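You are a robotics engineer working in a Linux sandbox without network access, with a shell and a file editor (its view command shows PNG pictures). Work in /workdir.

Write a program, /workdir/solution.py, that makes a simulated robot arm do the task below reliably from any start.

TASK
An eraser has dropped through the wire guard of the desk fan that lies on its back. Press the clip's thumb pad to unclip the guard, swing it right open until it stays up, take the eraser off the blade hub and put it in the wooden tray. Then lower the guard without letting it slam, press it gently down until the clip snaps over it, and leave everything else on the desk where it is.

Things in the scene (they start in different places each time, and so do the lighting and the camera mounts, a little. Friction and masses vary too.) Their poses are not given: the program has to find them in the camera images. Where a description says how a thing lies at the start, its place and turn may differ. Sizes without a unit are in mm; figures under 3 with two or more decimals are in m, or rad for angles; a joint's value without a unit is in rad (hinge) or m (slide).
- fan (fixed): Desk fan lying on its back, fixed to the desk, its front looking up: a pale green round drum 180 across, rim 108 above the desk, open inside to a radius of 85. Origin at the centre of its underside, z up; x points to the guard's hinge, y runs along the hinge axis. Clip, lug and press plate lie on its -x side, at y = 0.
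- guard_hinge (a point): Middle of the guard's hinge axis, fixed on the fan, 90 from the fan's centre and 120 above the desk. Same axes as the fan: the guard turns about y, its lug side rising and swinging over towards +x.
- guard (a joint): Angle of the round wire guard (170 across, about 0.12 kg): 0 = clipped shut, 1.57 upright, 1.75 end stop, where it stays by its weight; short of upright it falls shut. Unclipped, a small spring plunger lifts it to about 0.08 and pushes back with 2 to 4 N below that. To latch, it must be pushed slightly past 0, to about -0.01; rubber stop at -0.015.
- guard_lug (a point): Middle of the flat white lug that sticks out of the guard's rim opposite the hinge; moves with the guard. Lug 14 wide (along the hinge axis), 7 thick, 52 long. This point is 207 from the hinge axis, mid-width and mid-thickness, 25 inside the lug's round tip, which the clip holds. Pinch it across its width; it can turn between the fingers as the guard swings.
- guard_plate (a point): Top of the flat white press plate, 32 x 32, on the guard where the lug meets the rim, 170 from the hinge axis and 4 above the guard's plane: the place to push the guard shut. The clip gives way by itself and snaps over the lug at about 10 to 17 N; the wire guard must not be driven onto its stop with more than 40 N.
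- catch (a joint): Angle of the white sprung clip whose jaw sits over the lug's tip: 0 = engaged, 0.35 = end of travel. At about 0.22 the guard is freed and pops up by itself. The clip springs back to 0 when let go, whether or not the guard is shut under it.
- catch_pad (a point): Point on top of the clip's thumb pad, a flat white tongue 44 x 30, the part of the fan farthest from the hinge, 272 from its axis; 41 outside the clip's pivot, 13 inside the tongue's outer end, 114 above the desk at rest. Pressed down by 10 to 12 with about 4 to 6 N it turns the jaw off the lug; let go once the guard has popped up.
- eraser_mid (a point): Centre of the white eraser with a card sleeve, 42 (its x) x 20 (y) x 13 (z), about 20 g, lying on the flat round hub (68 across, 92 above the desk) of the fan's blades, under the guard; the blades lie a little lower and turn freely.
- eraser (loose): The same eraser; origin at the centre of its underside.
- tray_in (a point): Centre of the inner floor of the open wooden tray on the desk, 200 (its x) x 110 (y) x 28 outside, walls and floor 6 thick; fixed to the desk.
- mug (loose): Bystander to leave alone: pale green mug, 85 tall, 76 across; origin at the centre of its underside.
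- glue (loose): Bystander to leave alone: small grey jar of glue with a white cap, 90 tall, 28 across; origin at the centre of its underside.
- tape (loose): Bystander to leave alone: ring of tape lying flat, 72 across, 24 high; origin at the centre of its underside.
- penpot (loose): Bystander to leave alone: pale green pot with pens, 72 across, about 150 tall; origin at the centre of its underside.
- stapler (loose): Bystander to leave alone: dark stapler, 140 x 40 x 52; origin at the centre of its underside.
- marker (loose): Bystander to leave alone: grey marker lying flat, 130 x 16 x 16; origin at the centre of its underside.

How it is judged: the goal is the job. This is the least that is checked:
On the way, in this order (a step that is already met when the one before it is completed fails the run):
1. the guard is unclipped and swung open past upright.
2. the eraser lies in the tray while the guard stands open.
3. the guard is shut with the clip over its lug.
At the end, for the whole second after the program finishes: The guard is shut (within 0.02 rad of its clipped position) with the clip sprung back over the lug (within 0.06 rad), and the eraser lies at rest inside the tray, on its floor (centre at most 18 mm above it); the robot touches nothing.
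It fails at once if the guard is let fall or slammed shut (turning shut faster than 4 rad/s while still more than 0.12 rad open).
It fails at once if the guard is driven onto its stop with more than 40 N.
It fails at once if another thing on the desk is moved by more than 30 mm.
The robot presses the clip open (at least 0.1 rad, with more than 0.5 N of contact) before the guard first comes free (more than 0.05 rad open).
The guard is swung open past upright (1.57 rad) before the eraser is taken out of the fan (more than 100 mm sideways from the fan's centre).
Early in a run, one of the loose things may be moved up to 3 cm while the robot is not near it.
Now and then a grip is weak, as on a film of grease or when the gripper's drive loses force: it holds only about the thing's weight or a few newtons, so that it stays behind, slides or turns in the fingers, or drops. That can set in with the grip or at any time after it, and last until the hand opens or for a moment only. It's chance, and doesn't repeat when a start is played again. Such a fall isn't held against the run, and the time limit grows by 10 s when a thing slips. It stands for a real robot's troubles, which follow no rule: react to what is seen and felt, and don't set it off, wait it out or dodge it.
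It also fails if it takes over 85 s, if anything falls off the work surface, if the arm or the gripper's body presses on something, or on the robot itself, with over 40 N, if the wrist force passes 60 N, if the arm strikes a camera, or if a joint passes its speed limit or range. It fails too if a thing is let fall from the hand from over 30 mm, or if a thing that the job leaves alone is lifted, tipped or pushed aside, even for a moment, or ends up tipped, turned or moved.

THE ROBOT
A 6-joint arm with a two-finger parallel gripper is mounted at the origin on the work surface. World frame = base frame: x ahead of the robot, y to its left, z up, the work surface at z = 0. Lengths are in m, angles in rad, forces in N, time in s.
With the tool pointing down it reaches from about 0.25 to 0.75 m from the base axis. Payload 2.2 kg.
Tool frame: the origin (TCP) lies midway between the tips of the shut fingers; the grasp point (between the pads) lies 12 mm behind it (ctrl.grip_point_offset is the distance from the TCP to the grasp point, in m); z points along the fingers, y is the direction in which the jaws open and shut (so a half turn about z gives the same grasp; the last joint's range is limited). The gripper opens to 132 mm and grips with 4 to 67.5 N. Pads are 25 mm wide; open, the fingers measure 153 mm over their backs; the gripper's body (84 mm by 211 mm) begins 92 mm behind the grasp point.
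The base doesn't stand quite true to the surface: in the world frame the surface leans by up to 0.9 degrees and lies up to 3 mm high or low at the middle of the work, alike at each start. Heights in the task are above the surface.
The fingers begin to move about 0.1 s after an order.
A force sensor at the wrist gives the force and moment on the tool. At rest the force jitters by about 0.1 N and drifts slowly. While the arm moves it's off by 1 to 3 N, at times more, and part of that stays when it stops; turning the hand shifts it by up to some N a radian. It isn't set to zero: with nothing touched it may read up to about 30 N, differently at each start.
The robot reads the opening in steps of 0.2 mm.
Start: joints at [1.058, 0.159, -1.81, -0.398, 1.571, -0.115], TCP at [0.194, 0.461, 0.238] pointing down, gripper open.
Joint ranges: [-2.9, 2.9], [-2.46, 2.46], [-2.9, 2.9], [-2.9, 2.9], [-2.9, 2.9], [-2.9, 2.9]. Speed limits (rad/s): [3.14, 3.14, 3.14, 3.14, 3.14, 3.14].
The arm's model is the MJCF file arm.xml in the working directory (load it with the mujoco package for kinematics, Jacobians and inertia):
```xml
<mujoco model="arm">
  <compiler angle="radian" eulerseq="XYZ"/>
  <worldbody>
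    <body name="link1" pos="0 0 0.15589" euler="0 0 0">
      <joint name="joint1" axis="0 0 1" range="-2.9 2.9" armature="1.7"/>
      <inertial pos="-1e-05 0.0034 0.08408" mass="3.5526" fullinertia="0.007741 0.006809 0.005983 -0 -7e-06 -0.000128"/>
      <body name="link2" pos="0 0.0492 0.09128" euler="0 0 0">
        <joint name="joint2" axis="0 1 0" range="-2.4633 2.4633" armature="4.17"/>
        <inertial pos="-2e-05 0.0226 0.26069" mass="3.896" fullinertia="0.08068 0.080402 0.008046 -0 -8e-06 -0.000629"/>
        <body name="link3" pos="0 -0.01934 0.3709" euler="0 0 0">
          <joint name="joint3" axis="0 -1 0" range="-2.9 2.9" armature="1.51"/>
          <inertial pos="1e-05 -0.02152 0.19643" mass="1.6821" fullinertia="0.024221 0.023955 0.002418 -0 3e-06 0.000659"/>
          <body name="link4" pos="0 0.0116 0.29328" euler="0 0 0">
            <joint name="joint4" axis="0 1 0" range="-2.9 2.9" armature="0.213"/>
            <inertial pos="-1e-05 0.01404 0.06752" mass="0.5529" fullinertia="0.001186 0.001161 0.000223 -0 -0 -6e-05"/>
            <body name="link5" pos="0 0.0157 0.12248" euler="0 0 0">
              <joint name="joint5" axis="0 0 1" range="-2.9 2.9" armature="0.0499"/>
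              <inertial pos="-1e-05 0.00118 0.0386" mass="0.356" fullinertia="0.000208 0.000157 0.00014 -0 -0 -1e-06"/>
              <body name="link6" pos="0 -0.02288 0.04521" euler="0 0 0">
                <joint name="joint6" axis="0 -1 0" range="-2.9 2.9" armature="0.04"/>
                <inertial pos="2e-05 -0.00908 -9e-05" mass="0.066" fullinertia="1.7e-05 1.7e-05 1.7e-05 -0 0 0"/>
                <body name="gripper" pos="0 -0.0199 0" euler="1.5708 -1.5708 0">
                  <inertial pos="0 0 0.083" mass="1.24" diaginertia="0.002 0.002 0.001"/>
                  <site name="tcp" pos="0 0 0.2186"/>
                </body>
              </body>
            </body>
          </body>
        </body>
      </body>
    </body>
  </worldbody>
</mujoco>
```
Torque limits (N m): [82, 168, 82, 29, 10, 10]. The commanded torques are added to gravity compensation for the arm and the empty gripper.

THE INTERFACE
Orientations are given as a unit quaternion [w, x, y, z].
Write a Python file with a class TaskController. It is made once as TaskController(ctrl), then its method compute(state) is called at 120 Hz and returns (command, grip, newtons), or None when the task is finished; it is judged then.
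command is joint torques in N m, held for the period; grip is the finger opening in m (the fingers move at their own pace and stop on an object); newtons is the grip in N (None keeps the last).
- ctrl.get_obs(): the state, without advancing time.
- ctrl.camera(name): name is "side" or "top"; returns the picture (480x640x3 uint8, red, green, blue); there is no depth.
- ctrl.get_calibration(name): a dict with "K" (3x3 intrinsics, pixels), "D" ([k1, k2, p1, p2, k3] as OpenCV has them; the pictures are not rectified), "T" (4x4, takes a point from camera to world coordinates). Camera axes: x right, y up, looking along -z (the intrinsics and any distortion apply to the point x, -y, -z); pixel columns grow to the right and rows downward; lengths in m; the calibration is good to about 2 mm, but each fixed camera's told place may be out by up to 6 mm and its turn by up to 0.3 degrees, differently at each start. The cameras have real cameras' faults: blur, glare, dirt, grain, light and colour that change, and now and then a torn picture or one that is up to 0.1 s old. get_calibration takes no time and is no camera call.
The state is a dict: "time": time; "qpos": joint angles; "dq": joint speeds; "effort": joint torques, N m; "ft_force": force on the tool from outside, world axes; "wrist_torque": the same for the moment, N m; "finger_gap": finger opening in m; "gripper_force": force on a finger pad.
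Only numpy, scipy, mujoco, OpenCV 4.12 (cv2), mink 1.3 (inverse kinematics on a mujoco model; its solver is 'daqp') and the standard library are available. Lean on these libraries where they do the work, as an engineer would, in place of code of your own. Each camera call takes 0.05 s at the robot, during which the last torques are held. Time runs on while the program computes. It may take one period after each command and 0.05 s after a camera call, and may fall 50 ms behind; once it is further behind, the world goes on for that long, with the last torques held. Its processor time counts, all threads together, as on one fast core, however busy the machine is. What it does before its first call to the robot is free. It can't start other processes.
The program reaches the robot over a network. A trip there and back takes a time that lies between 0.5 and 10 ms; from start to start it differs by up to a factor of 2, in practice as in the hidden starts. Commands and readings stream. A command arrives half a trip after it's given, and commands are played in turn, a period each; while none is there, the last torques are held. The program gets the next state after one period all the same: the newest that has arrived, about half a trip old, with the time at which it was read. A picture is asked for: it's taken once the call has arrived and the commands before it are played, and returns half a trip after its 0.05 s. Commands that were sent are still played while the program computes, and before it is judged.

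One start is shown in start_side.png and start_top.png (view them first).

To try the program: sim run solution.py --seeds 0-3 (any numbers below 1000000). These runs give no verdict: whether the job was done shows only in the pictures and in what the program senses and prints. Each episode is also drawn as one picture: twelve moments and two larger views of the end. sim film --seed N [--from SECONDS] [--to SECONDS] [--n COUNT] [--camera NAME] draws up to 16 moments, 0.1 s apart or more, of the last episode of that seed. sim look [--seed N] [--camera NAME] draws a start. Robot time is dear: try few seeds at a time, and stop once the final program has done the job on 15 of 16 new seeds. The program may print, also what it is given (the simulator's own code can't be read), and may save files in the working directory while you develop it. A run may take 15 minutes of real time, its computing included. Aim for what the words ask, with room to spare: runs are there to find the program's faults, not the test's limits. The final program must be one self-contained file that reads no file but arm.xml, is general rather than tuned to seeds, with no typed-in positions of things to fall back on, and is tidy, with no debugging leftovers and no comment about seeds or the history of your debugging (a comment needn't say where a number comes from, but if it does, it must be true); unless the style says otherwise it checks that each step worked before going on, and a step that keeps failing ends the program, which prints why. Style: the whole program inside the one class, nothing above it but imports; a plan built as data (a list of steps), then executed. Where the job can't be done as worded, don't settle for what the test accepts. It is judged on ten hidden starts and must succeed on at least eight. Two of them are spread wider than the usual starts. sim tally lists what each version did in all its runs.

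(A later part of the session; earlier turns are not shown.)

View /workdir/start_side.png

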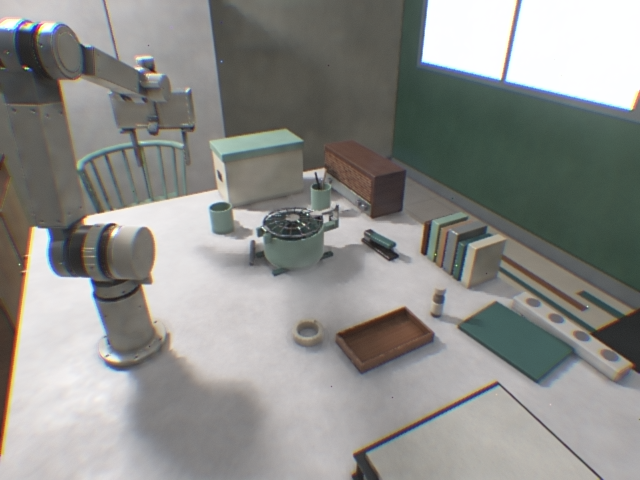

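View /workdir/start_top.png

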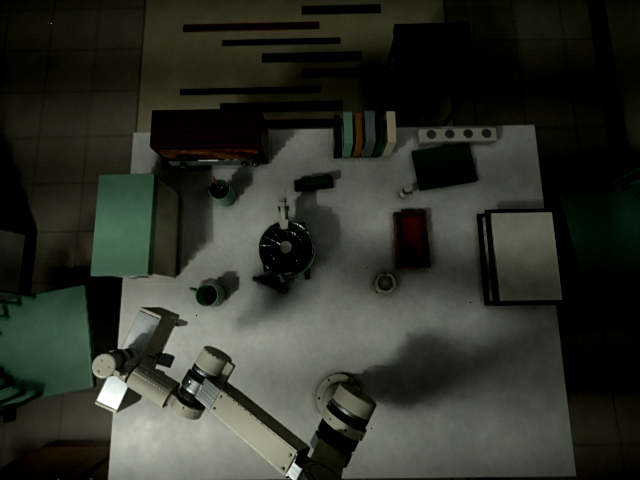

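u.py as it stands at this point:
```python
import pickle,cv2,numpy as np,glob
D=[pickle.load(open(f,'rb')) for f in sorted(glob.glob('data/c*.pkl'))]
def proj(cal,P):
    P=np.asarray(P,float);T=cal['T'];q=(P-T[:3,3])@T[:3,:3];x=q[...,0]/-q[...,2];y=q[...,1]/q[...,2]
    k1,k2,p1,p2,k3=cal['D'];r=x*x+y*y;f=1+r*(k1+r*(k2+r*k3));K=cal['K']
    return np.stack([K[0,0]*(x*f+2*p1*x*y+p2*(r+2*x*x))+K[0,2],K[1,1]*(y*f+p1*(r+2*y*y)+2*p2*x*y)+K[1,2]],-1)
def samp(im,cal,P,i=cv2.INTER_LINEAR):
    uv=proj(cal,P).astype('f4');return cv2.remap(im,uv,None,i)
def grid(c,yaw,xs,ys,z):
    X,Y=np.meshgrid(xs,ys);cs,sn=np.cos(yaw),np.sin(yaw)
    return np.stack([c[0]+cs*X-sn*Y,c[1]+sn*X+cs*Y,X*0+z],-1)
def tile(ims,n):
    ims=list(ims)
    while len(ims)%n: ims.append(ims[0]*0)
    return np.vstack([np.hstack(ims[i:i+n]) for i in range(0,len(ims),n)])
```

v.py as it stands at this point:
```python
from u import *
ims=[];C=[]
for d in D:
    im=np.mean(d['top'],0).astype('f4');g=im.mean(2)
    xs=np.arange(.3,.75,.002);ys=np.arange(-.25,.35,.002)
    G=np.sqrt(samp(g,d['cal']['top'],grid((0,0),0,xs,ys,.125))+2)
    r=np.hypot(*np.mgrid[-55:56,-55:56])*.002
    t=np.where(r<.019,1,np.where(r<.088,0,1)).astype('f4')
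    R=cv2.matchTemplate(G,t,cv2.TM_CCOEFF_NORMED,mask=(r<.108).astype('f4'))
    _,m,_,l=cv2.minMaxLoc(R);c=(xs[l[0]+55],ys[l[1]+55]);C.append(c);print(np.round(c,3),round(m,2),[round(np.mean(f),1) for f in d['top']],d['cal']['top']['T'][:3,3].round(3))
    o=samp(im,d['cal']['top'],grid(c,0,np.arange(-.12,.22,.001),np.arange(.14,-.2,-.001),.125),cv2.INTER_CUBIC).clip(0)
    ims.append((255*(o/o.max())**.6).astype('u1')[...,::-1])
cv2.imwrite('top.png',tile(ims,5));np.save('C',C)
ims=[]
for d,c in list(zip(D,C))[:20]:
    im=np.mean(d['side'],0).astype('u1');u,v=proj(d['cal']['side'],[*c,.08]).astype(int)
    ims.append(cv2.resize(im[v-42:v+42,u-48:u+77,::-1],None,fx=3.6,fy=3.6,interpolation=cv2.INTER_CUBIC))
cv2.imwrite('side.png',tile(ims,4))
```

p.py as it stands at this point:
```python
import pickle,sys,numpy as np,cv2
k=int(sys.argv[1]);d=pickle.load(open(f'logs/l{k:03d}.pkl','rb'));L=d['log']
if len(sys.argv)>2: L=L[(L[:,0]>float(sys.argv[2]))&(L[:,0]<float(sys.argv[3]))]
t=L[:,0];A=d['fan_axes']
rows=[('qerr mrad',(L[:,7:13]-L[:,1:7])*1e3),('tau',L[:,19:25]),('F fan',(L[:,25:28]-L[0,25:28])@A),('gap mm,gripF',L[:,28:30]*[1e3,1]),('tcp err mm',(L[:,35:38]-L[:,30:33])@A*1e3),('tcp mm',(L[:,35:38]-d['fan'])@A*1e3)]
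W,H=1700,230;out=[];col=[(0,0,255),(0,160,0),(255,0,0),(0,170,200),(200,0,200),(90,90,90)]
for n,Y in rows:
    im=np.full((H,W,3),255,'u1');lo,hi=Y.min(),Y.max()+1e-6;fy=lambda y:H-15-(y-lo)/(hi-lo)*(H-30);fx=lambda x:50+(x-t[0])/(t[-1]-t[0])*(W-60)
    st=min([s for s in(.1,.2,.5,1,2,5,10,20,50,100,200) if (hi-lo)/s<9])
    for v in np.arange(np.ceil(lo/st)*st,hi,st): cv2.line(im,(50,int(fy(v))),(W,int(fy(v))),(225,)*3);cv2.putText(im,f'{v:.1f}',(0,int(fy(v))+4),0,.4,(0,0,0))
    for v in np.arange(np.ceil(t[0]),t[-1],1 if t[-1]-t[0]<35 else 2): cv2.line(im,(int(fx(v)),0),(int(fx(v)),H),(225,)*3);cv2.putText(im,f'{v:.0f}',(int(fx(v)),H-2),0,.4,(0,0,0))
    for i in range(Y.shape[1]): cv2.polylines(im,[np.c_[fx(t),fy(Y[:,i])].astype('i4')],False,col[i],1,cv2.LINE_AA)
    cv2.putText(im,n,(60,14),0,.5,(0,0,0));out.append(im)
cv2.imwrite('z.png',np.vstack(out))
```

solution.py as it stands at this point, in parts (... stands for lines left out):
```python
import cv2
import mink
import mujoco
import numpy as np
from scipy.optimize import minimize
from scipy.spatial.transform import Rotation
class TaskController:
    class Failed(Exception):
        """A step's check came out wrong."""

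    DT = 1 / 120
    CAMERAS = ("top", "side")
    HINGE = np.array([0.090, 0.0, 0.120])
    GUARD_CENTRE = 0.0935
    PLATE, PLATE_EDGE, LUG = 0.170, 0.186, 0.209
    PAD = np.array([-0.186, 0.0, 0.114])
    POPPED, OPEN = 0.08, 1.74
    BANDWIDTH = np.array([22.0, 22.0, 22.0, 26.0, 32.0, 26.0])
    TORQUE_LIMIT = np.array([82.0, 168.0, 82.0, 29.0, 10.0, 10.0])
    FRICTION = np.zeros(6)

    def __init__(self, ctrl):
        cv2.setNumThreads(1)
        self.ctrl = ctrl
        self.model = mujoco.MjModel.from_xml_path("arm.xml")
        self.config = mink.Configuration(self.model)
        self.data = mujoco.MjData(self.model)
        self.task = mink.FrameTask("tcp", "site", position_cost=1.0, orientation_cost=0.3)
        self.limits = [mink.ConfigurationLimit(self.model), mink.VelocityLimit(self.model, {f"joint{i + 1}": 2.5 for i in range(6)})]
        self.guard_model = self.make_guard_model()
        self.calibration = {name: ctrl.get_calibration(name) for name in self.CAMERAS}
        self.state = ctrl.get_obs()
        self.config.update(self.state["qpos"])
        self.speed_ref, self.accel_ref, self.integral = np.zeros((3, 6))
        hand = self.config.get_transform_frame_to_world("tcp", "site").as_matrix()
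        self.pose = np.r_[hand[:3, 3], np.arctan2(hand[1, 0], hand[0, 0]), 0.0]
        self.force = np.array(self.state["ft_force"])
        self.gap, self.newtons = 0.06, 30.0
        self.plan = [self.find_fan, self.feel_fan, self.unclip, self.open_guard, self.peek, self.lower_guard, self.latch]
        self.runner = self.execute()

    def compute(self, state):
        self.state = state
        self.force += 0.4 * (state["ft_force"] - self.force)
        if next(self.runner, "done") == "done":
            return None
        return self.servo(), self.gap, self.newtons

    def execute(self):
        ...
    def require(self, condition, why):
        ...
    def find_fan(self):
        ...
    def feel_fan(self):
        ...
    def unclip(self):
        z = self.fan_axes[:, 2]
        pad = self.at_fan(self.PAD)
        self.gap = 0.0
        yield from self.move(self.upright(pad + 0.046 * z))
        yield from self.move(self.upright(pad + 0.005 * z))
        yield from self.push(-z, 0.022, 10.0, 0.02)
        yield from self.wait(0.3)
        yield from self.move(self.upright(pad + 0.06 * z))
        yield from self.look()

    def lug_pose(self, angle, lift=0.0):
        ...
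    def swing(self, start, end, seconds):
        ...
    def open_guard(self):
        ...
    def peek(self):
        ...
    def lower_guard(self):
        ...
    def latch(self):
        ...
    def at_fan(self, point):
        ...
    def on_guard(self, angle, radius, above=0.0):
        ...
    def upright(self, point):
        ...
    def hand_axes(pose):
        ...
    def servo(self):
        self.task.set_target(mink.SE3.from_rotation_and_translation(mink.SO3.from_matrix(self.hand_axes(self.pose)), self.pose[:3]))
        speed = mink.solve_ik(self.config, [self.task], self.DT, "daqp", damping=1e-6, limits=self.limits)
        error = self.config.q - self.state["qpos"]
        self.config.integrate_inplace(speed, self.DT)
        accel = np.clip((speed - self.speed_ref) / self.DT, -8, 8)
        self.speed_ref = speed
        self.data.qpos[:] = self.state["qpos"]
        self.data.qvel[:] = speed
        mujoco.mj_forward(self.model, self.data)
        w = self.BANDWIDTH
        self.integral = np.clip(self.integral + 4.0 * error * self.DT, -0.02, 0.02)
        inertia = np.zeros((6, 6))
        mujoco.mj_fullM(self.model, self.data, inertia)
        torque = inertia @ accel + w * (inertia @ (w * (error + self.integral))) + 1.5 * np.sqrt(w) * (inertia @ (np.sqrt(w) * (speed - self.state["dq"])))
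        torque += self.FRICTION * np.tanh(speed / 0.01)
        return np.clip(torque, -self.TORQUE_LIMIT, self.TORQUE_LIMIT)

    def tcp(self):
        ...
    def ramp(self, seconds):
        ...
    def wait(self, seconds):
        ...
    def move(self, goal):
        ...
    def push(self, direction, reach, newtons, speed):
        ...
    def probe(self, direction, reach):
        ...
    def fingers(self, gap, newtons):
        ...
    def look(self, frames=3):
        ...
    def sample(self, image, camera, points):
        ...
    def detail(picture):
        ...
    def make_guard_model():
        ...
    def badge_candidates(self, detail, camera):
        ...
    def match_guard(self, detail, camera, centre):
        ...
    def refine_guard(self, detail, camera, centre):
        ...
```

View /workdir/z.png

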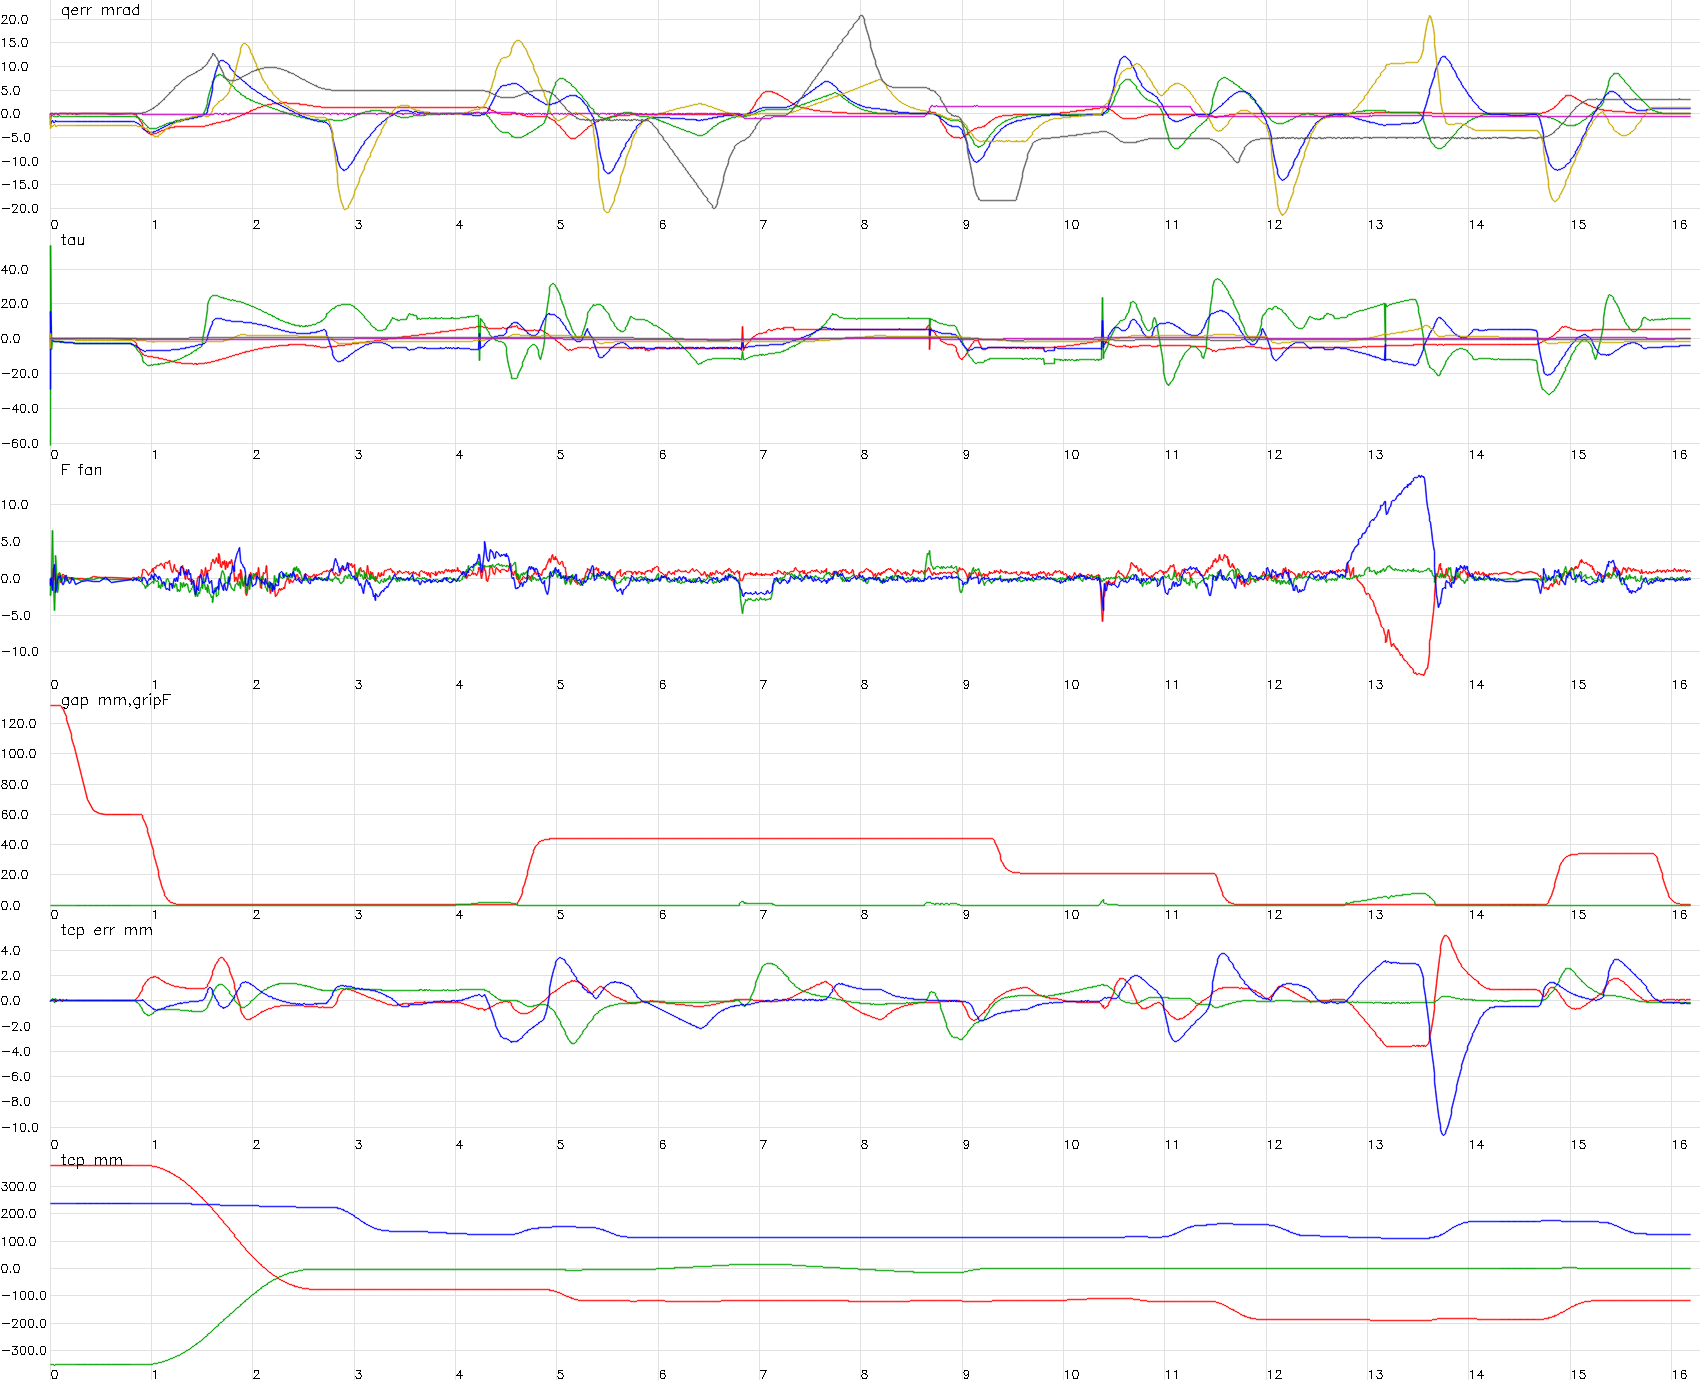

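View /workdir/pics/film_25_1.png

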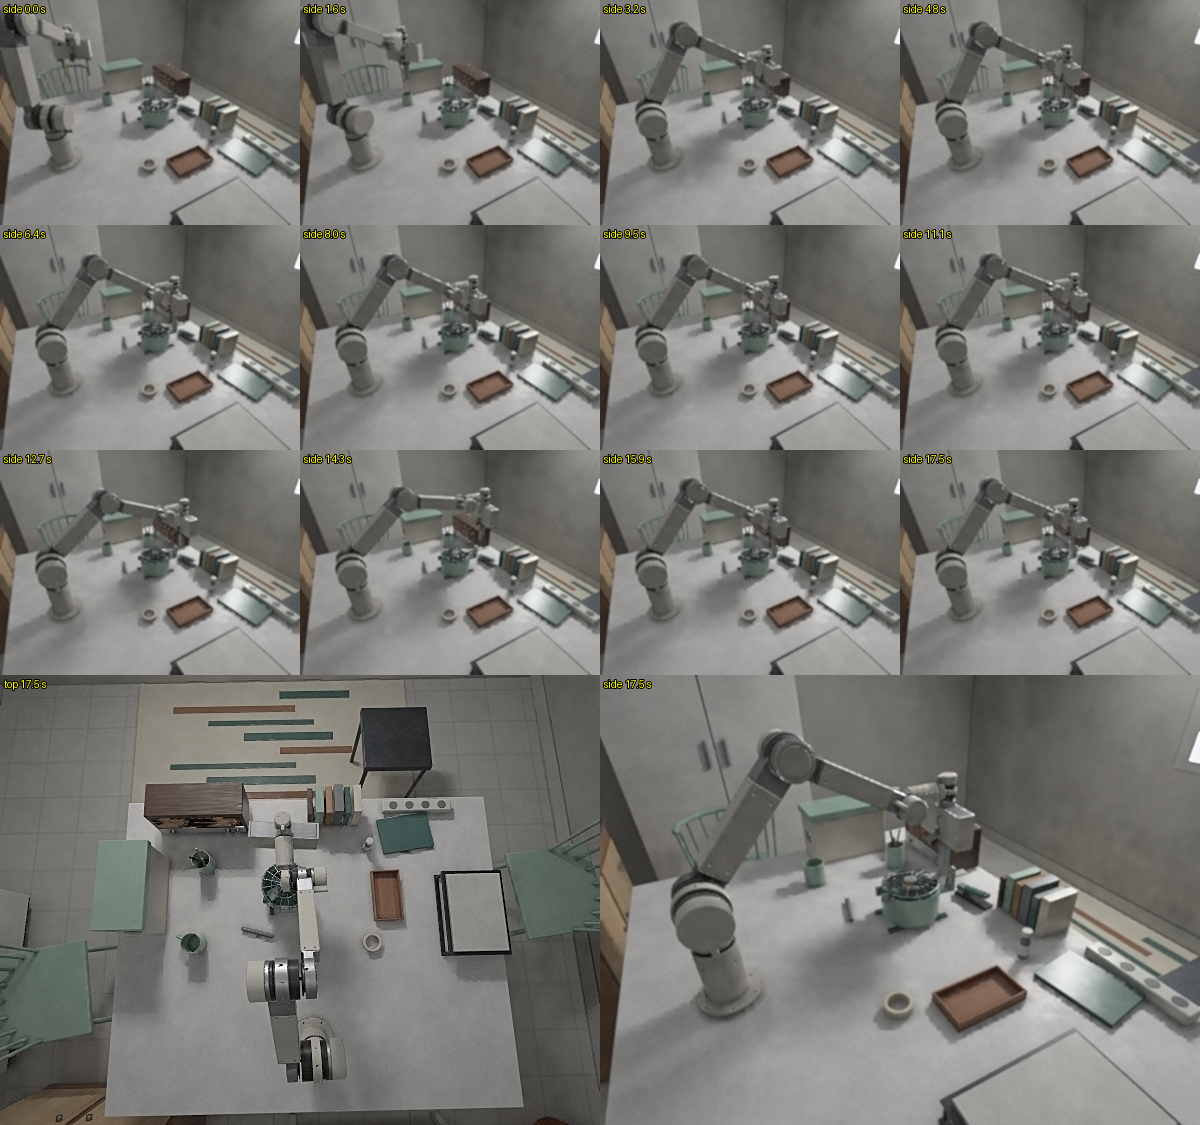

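```bash
cd /workdir; cat > fr.py <<'E'
import pickle,sys,numpy as np,mujoco
from scipy.signal import savgol_filter as sg
m=mujoco.MjModel.from_xml_path('arm.xml');m.opt.gravity[:]=0;D=mujoco.MjData(m)
for k in sys.argv[1:]:
  L=pickle.load(open(f'logs/l{int(k):03d}.pkl','rb'))['log'];q=L[:,1:7];v=sg(L[:,13:19],9,2,axis=0);a=sg(L[:,13:19],9,2,deriv=1,delta=1/120,axis=0);tau=np.roll(sg(L[:,19:25],9,2,axis=0),2,0)
  r=[];M=[]
  for i in range(len(L)):
    D.qpos=q[i];D.qvel=v[i];D.qacc=a[i];mujoco.mj_inverse(m,D);r.append(tau[i]-D.qfrc_inverse)
  r=np.array(r);free=np.linalg.norm(L[:,25:28]-L[0,25:28],axis=1)<4
  for j in range(6):
    s=free&(abs(v[:,j])>.015)&(L[:,0]>.5)
    if s.sum()<20: continue
    A=np.c_[np.sign(v[s,j]),v[s,j],np.ones(s.sum()),a[s,j]];x=np.linalg.lstsq(A,r[s,j])[0];print(k,j,x.round(2),(r[s,j]-A@x).std().round(2),s.sum())
E
python fr.py 0; cat > v.py <<'E'
from u import *
F=pickle.load(open('fans.pkl','rb'));ims=[]
for d,o in zip(D,F):
    c,_,yaw=o['side']
    if np.degrees(yaw)>170: continue
    X,Z=np.meshgrid(np.arange(-.21,-.05,.0002),np.arange(.16,.04,-.0002));X=X-.0035+.007
    P=np.stack([c[0]+X*np.cos(yaw),c[1]+X*np.sin(yaw),Z],-1);im=np.mean(d['side'],0).astype('f4')
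    ims.append(samp(im/im.mean(),d['cal']['side'],P,cv2.INTER_CUBIC))
a=np.mean(ims,0);a=(255*(a/a.max()).clip(0)).astype('u1')[...,::-1].copy()
for z in range(40,160,10):cv2.putText(a,str(z),(0,(160-z)*5),0,.4,(0,0,255))
for x in range(-200,-50,10):cv2.putText(a,str(-x),((x+210)*5,595),0,.4,(0,0,255))
cv2.imwrite('z.png',a)
E
python v.py
```

View /workdir/z.png

```text
0 0 [ 5.39  6.23  0.   -0.09] 0.33 605
0 1 [11.32 14.46 -0.04 -0.15] 1.04 1001
0 2 [ 5.12  4.64 -0.08 -0.04] 0.54 1228
0 3 [ 1.51  1.17  0.01 -0.01] 0.11 1024
0 5 [ 0.7   0.45 -0.01  0.02] 0.01 284
Traceback (most recent call last):
  File "/workdir/v.py", line 4, in <module>
    c,_,yaw=o['side']
    ^^^^^^^
ValueError: too many values to unpack (expected 3)
```

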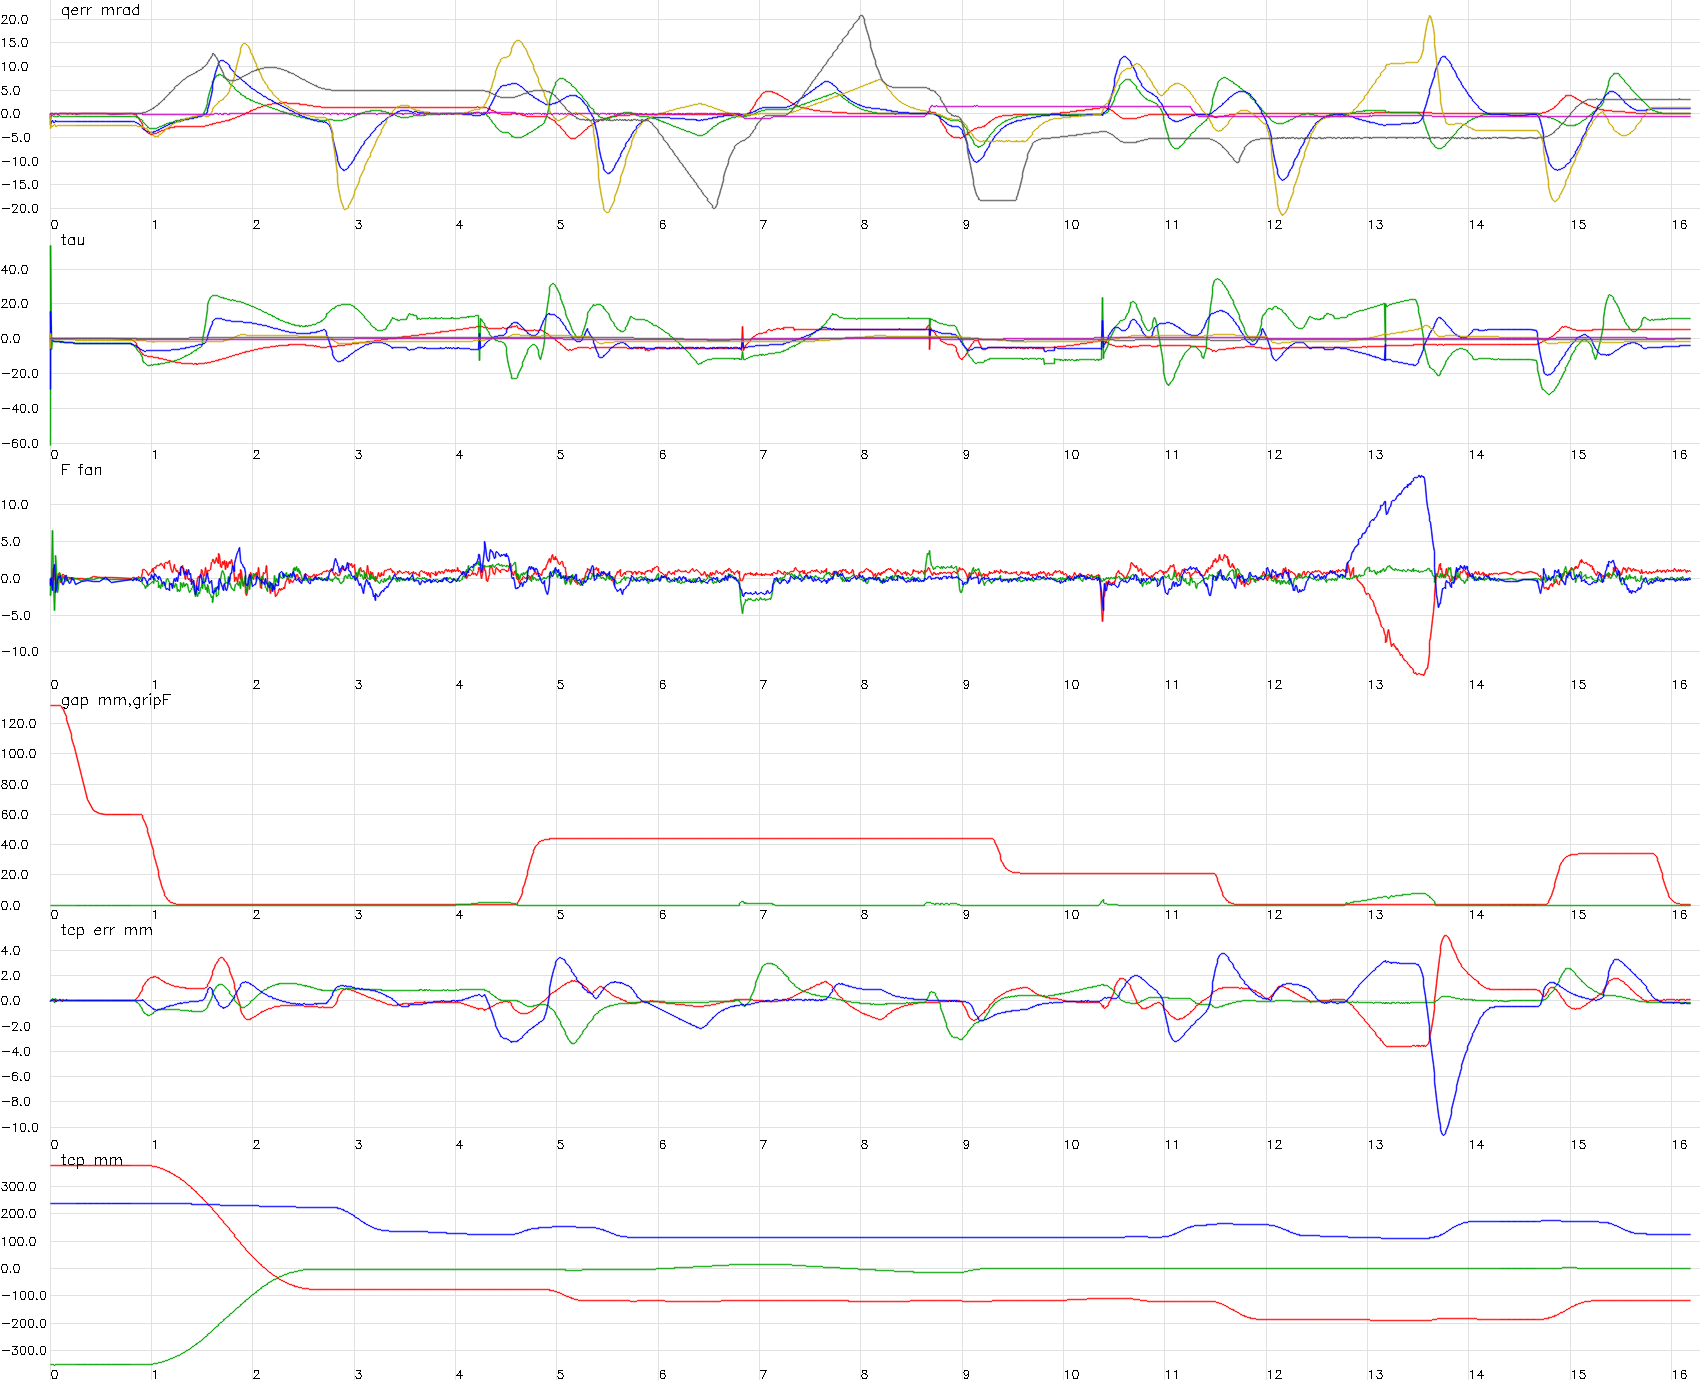

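```bash
cd /workdir; sed -i "s/c,_,yaw=o\['side'\]/c,_,yaw=o['side'][:3]/; s/X=X-.0035+.007/X=X+.0035/" v.py; python v.py
```

View /workdir/z.png

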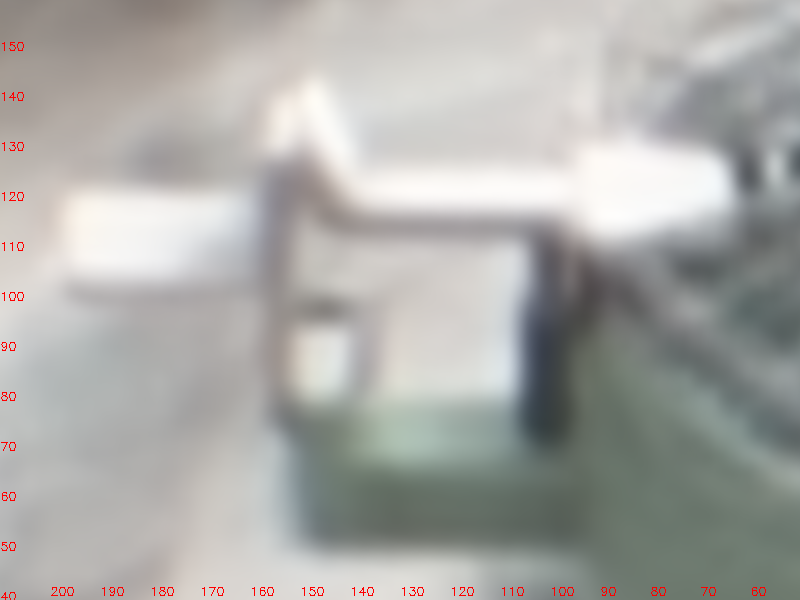

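```bash
cd /workdir; python - <<'E'
s=open('solution.py').read()
s=s.replace("FRICTION = np.zeros(6)","FRICTION = np.array([4.5, 9.5, 4.3, 1.25, 0.55, 0.55])\n    DRAG = np.array([5.0, 12.0, 4.0, 1.0, 0.4, 0.4])")
s=s.replace("self.FRICTION * np.tanh(speed / 0.01)","self.FRICTION * np.tanh((speed + 5.0 * error) / 0.012) + self.DRAG * speed")
s=s.replace("        self.force = np.array(","        self.servo()\n        self.speed_ref = np.zeros(6)\n        self.force = np.array(")
s=s.replace("PAD = np.array([-0.186","PAD = np.array([-0.188")
s=s.replace("""        yield from self.move(self.upright(pad + 0.005 * z))
        yield from self.push(-z, 0.022, 10.0, 0.02)""","""        press = self.fan_axes @ [-0.58, 0.0, -0.81]
        yield from self.move(self.upright(pad - 0.004 * press))
        yield from self.push(press, 0.024, 11.0, 0.02)""")
s=s.replace("""        yield from self.move(self.upright(pad + 0.06 * z))""","""        yield from self.move(self.upright(pad - 0.004 * press))
        yield from self.move(self.upright(pad + 0.06 * z))""")
open('solution.py','w').write(s)
E
./go 1; python p.py 1; python fr.py 1
```

View /workdir/z.png

```text
seed 1: ran (35.97 s, 0.25 s of it while the program computed)
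  peaks (forces smoothed over 0.04 s; joint_speed as a share of its limit): {'wrist_N': 30.18, 'joint_speed': 0.4}
  printed:
    (np.float64(0.6644244687750511), array([0.55143127, 0.09582843]), np.float64(3.089437306801681)) (np.float64(0.5135830094309131), array([0.55707221, 0.0814449 ]), np.float64(3.0925052683774528))
      0.6 s  find_fan: done
    width 0.01368102528981108
    felt-seen [-3.53260826  2.76714364  1.02792247] [0.55301186 0.08874829 0.00102792]
     11.4 s  feel_fan: done
     15.6 s  unclip: done
     21.6 s  open_guard: done
     24.5 s  peek: done
     29.8 s  lower_guard: done
     34.7 s  latch: done
    log 1
seed 1 drawn, picture: /workdir/pics/film_26_1.png
1 run
1 0 [ 5.4   6.3   0.   -0.09] 0.32 912
1 1 [11.39 14.11  0.04 -0.1 ] 1.01 1773
1 2 [ 5.21  4.56 -0.05 -0.04] 0.48 2052
1 3 [ 1.52  1.07  0.   -0.01] 0.13 1712
1 4 [0.32 4.63 0.19 0.27] 0.29 46
1 5 [ 0.7   0.46  0.   -0.  ] 0.03 794
```

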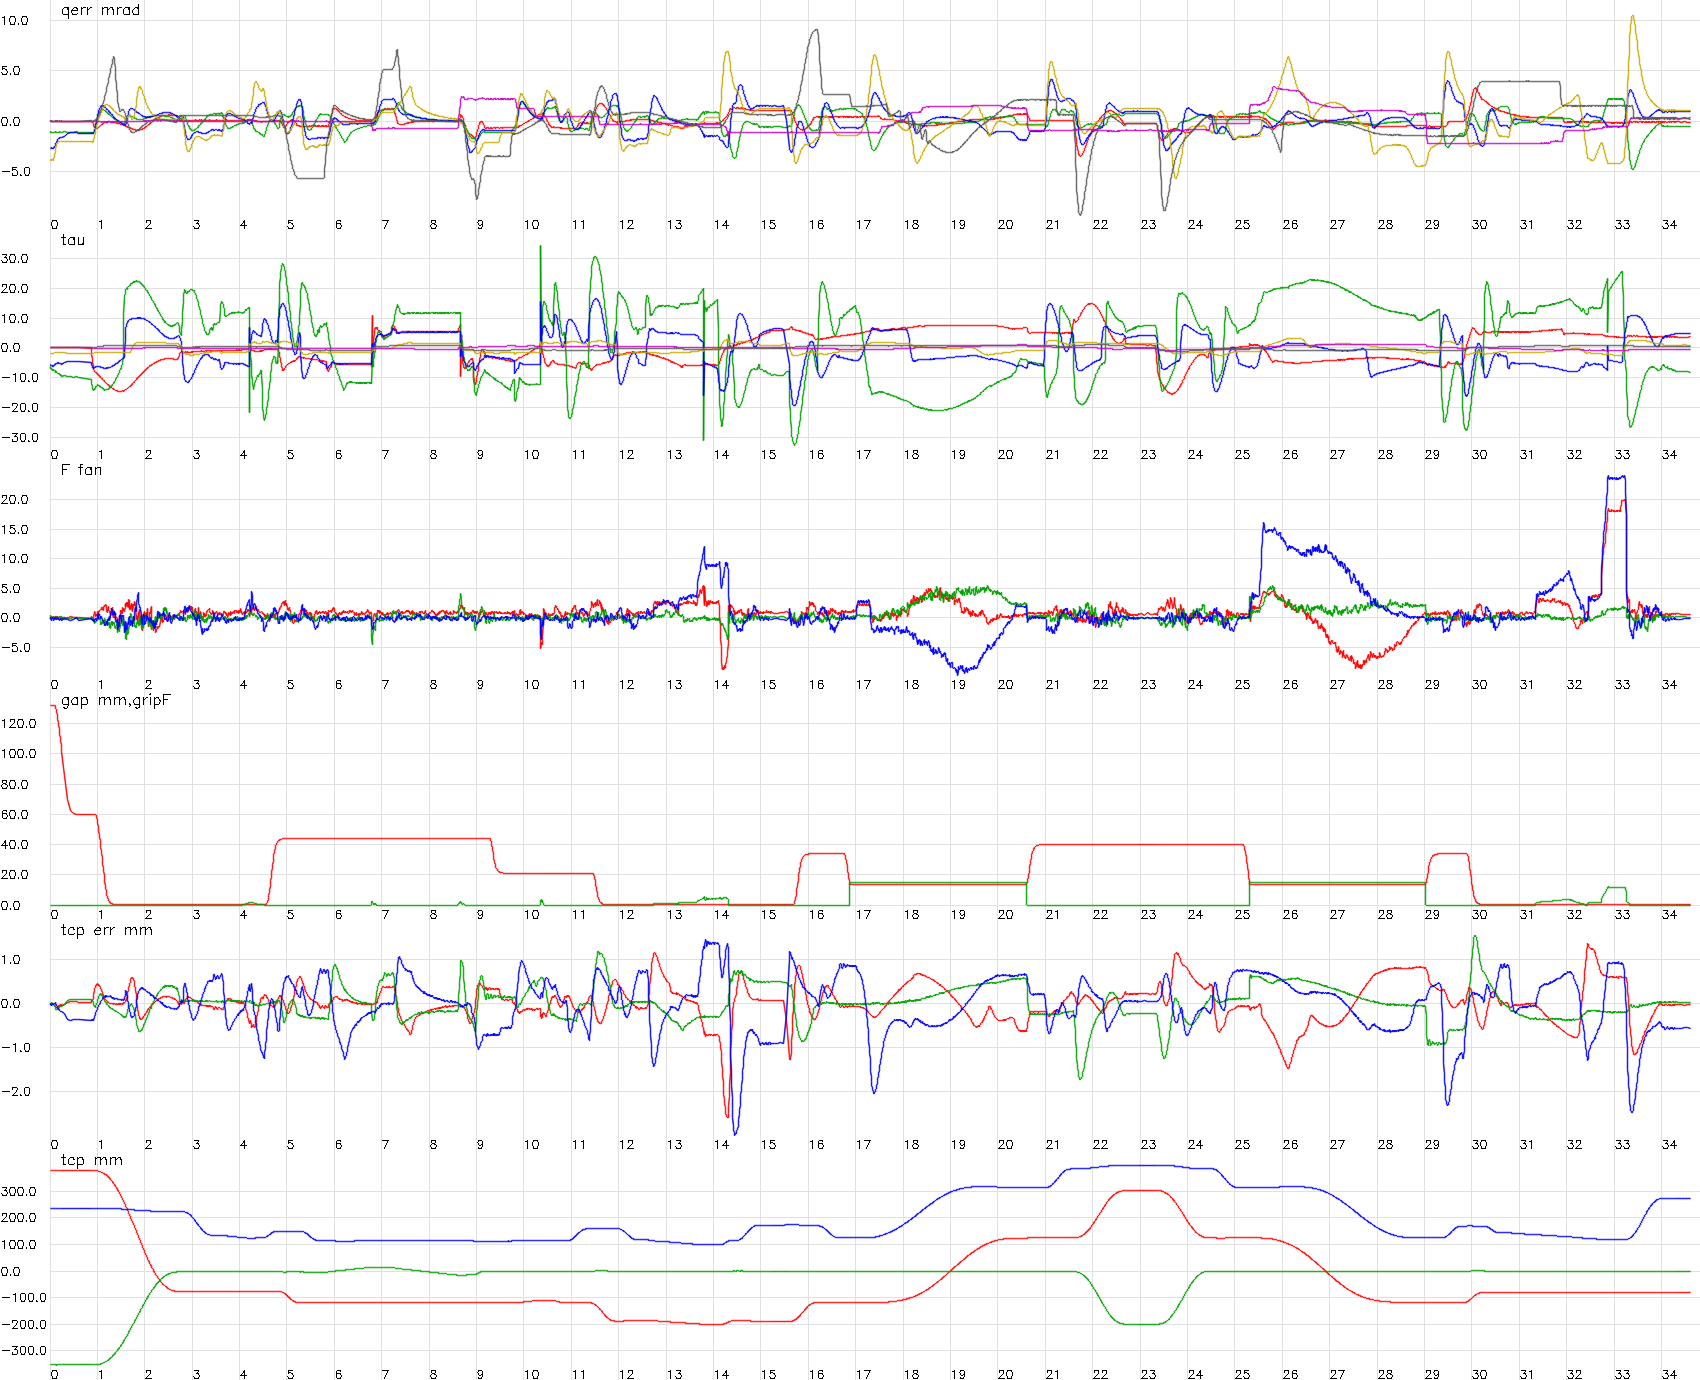

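```bash
cd /workdir; cat > e.py <<'E'
from u import *
import sys
ims=[]
for k in sys.argv[1:]:
  d=pickle.load(open(f'logs/l{int(k):03d}.pkl','rb'));p=d['pics'][2][2];row=[]
  for n in('top','side'):
    u,v=proj(d['calibration'][n],d['fan']+[0,0,.14]).astype(int)
    row.append(cv2.resize(p[n][v-90:v+50,u-70:u+70],None,fx=4,fy=4,interpolation=cv2.INTER_CUBIC))
  cv2.imwrite('full.png',np.hstack([p['top'],p['side']])[...,::-1])
  g=np.arange(-.07,.07,.0005)
  row.append(np.vstack([samp(p[n],d['calibration'][n],grid(s[1],d['fan_yaw'],g,-g,.105),cv2.INTER_CUBIC) for n,s in zip(('top','side'),d['seen'])]))
  ims.append(np.hstack(row))
cv2.imwrite('z.png',np.vstack(ims)[...,::-1])
E
python e.py 1
```

View /workdir/z.png

View /workdir/full.png

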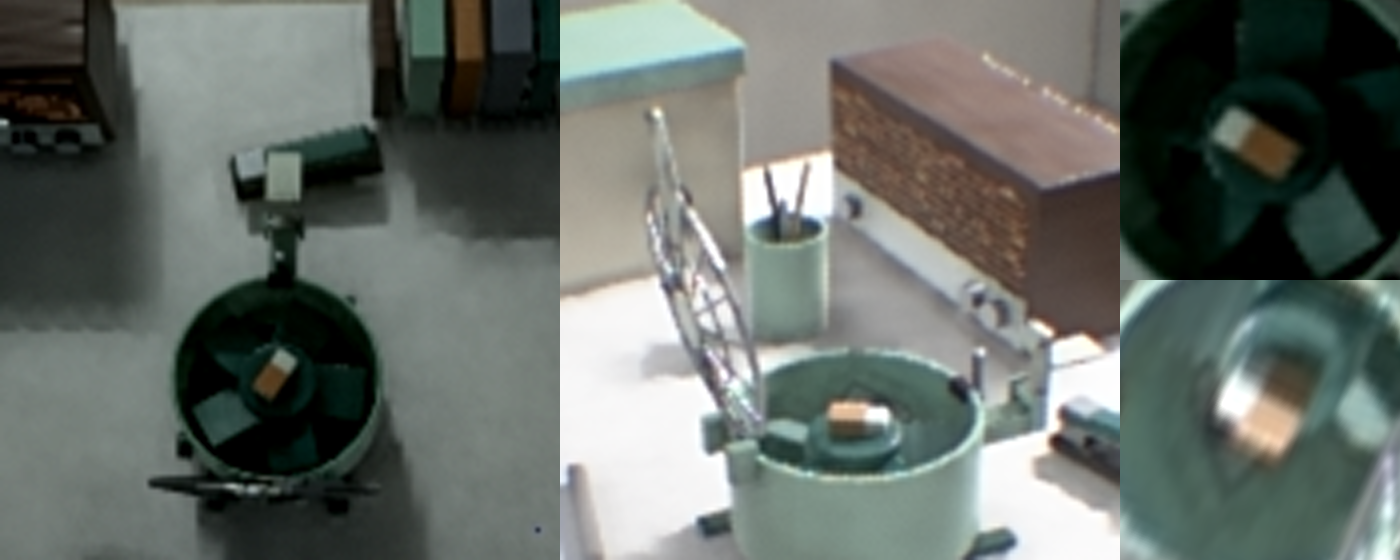

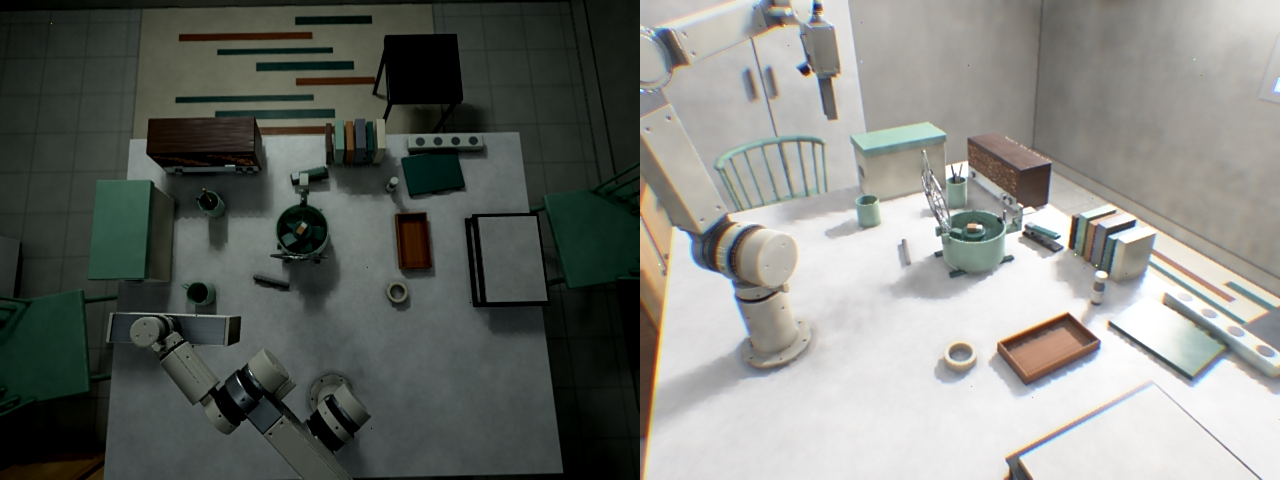

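```bash
cd /workdir; cat > v.py <<'E'
from u import *
import mujoco
m=mujoco.MjModel.from_xml_path('arm.xml');M=mujoco.MjData(m)
d=pickle.load(open('logs/l001.pkl','rb'));out=[]
def view(im,cal,o,ex,ey,rx,ry):
    X,Y=np.meshgrid(np.arange(*rx,.0006),np.arange(*ry,-.0006));a=samp(im,cal,o+X[...,None]*ex+Y[...,None]*ey,cv2.INTER_CUBIC);a=(255*(a/a.max())**.7).astype('u1')[...,::-1].copy()
    for x in np.arange(-.4,.41,.05):
        cv2.line(a,(int((x-rx[0])/.0006),0),(int((x-rx[0])/.0006),999),(0,0,255) if abs(x)<.01 else (0,200,200));cv2.line(a,(0,int((ry[0]-x)/.0006)),(999,int((ry[0]-x)/.0006)),(0,0,255) if abs(x)<.01 else (0,200,200))
    return a[:660,:660]
for i,n,kind in((2,'side',0),(3,'side',0),(0,'side',1),(1,'top',2),(0,'top',3),(1,'side',0)):
    t,q,p=d['pics'][i];M.qpos=q;mujoco.mj_kinematics(m,M);o=M.site_xpos[0];R=M.site_xmat[0].reshape(3,3);z=np.array([0,0,1.])
    out.append(view(p[n],d['calibration'][n],*[(o,R[:,0],z,(-.28,.12),(.38,-.02)),(o-.042*R[:,0],R[:,1],z,(-.2,.2),(.38,-.02)),(o+.261*z,R[:,0],-R[:,1],(-.28,.12),(.2,-.2)),(o+.11*z,R[:,0],-R[:,1],(-.28,.12),(.2,-.2))][kind]))
cv2.imwrite('z.png',tile(out,3))
E
python v.py
```

View /workdir/z.png

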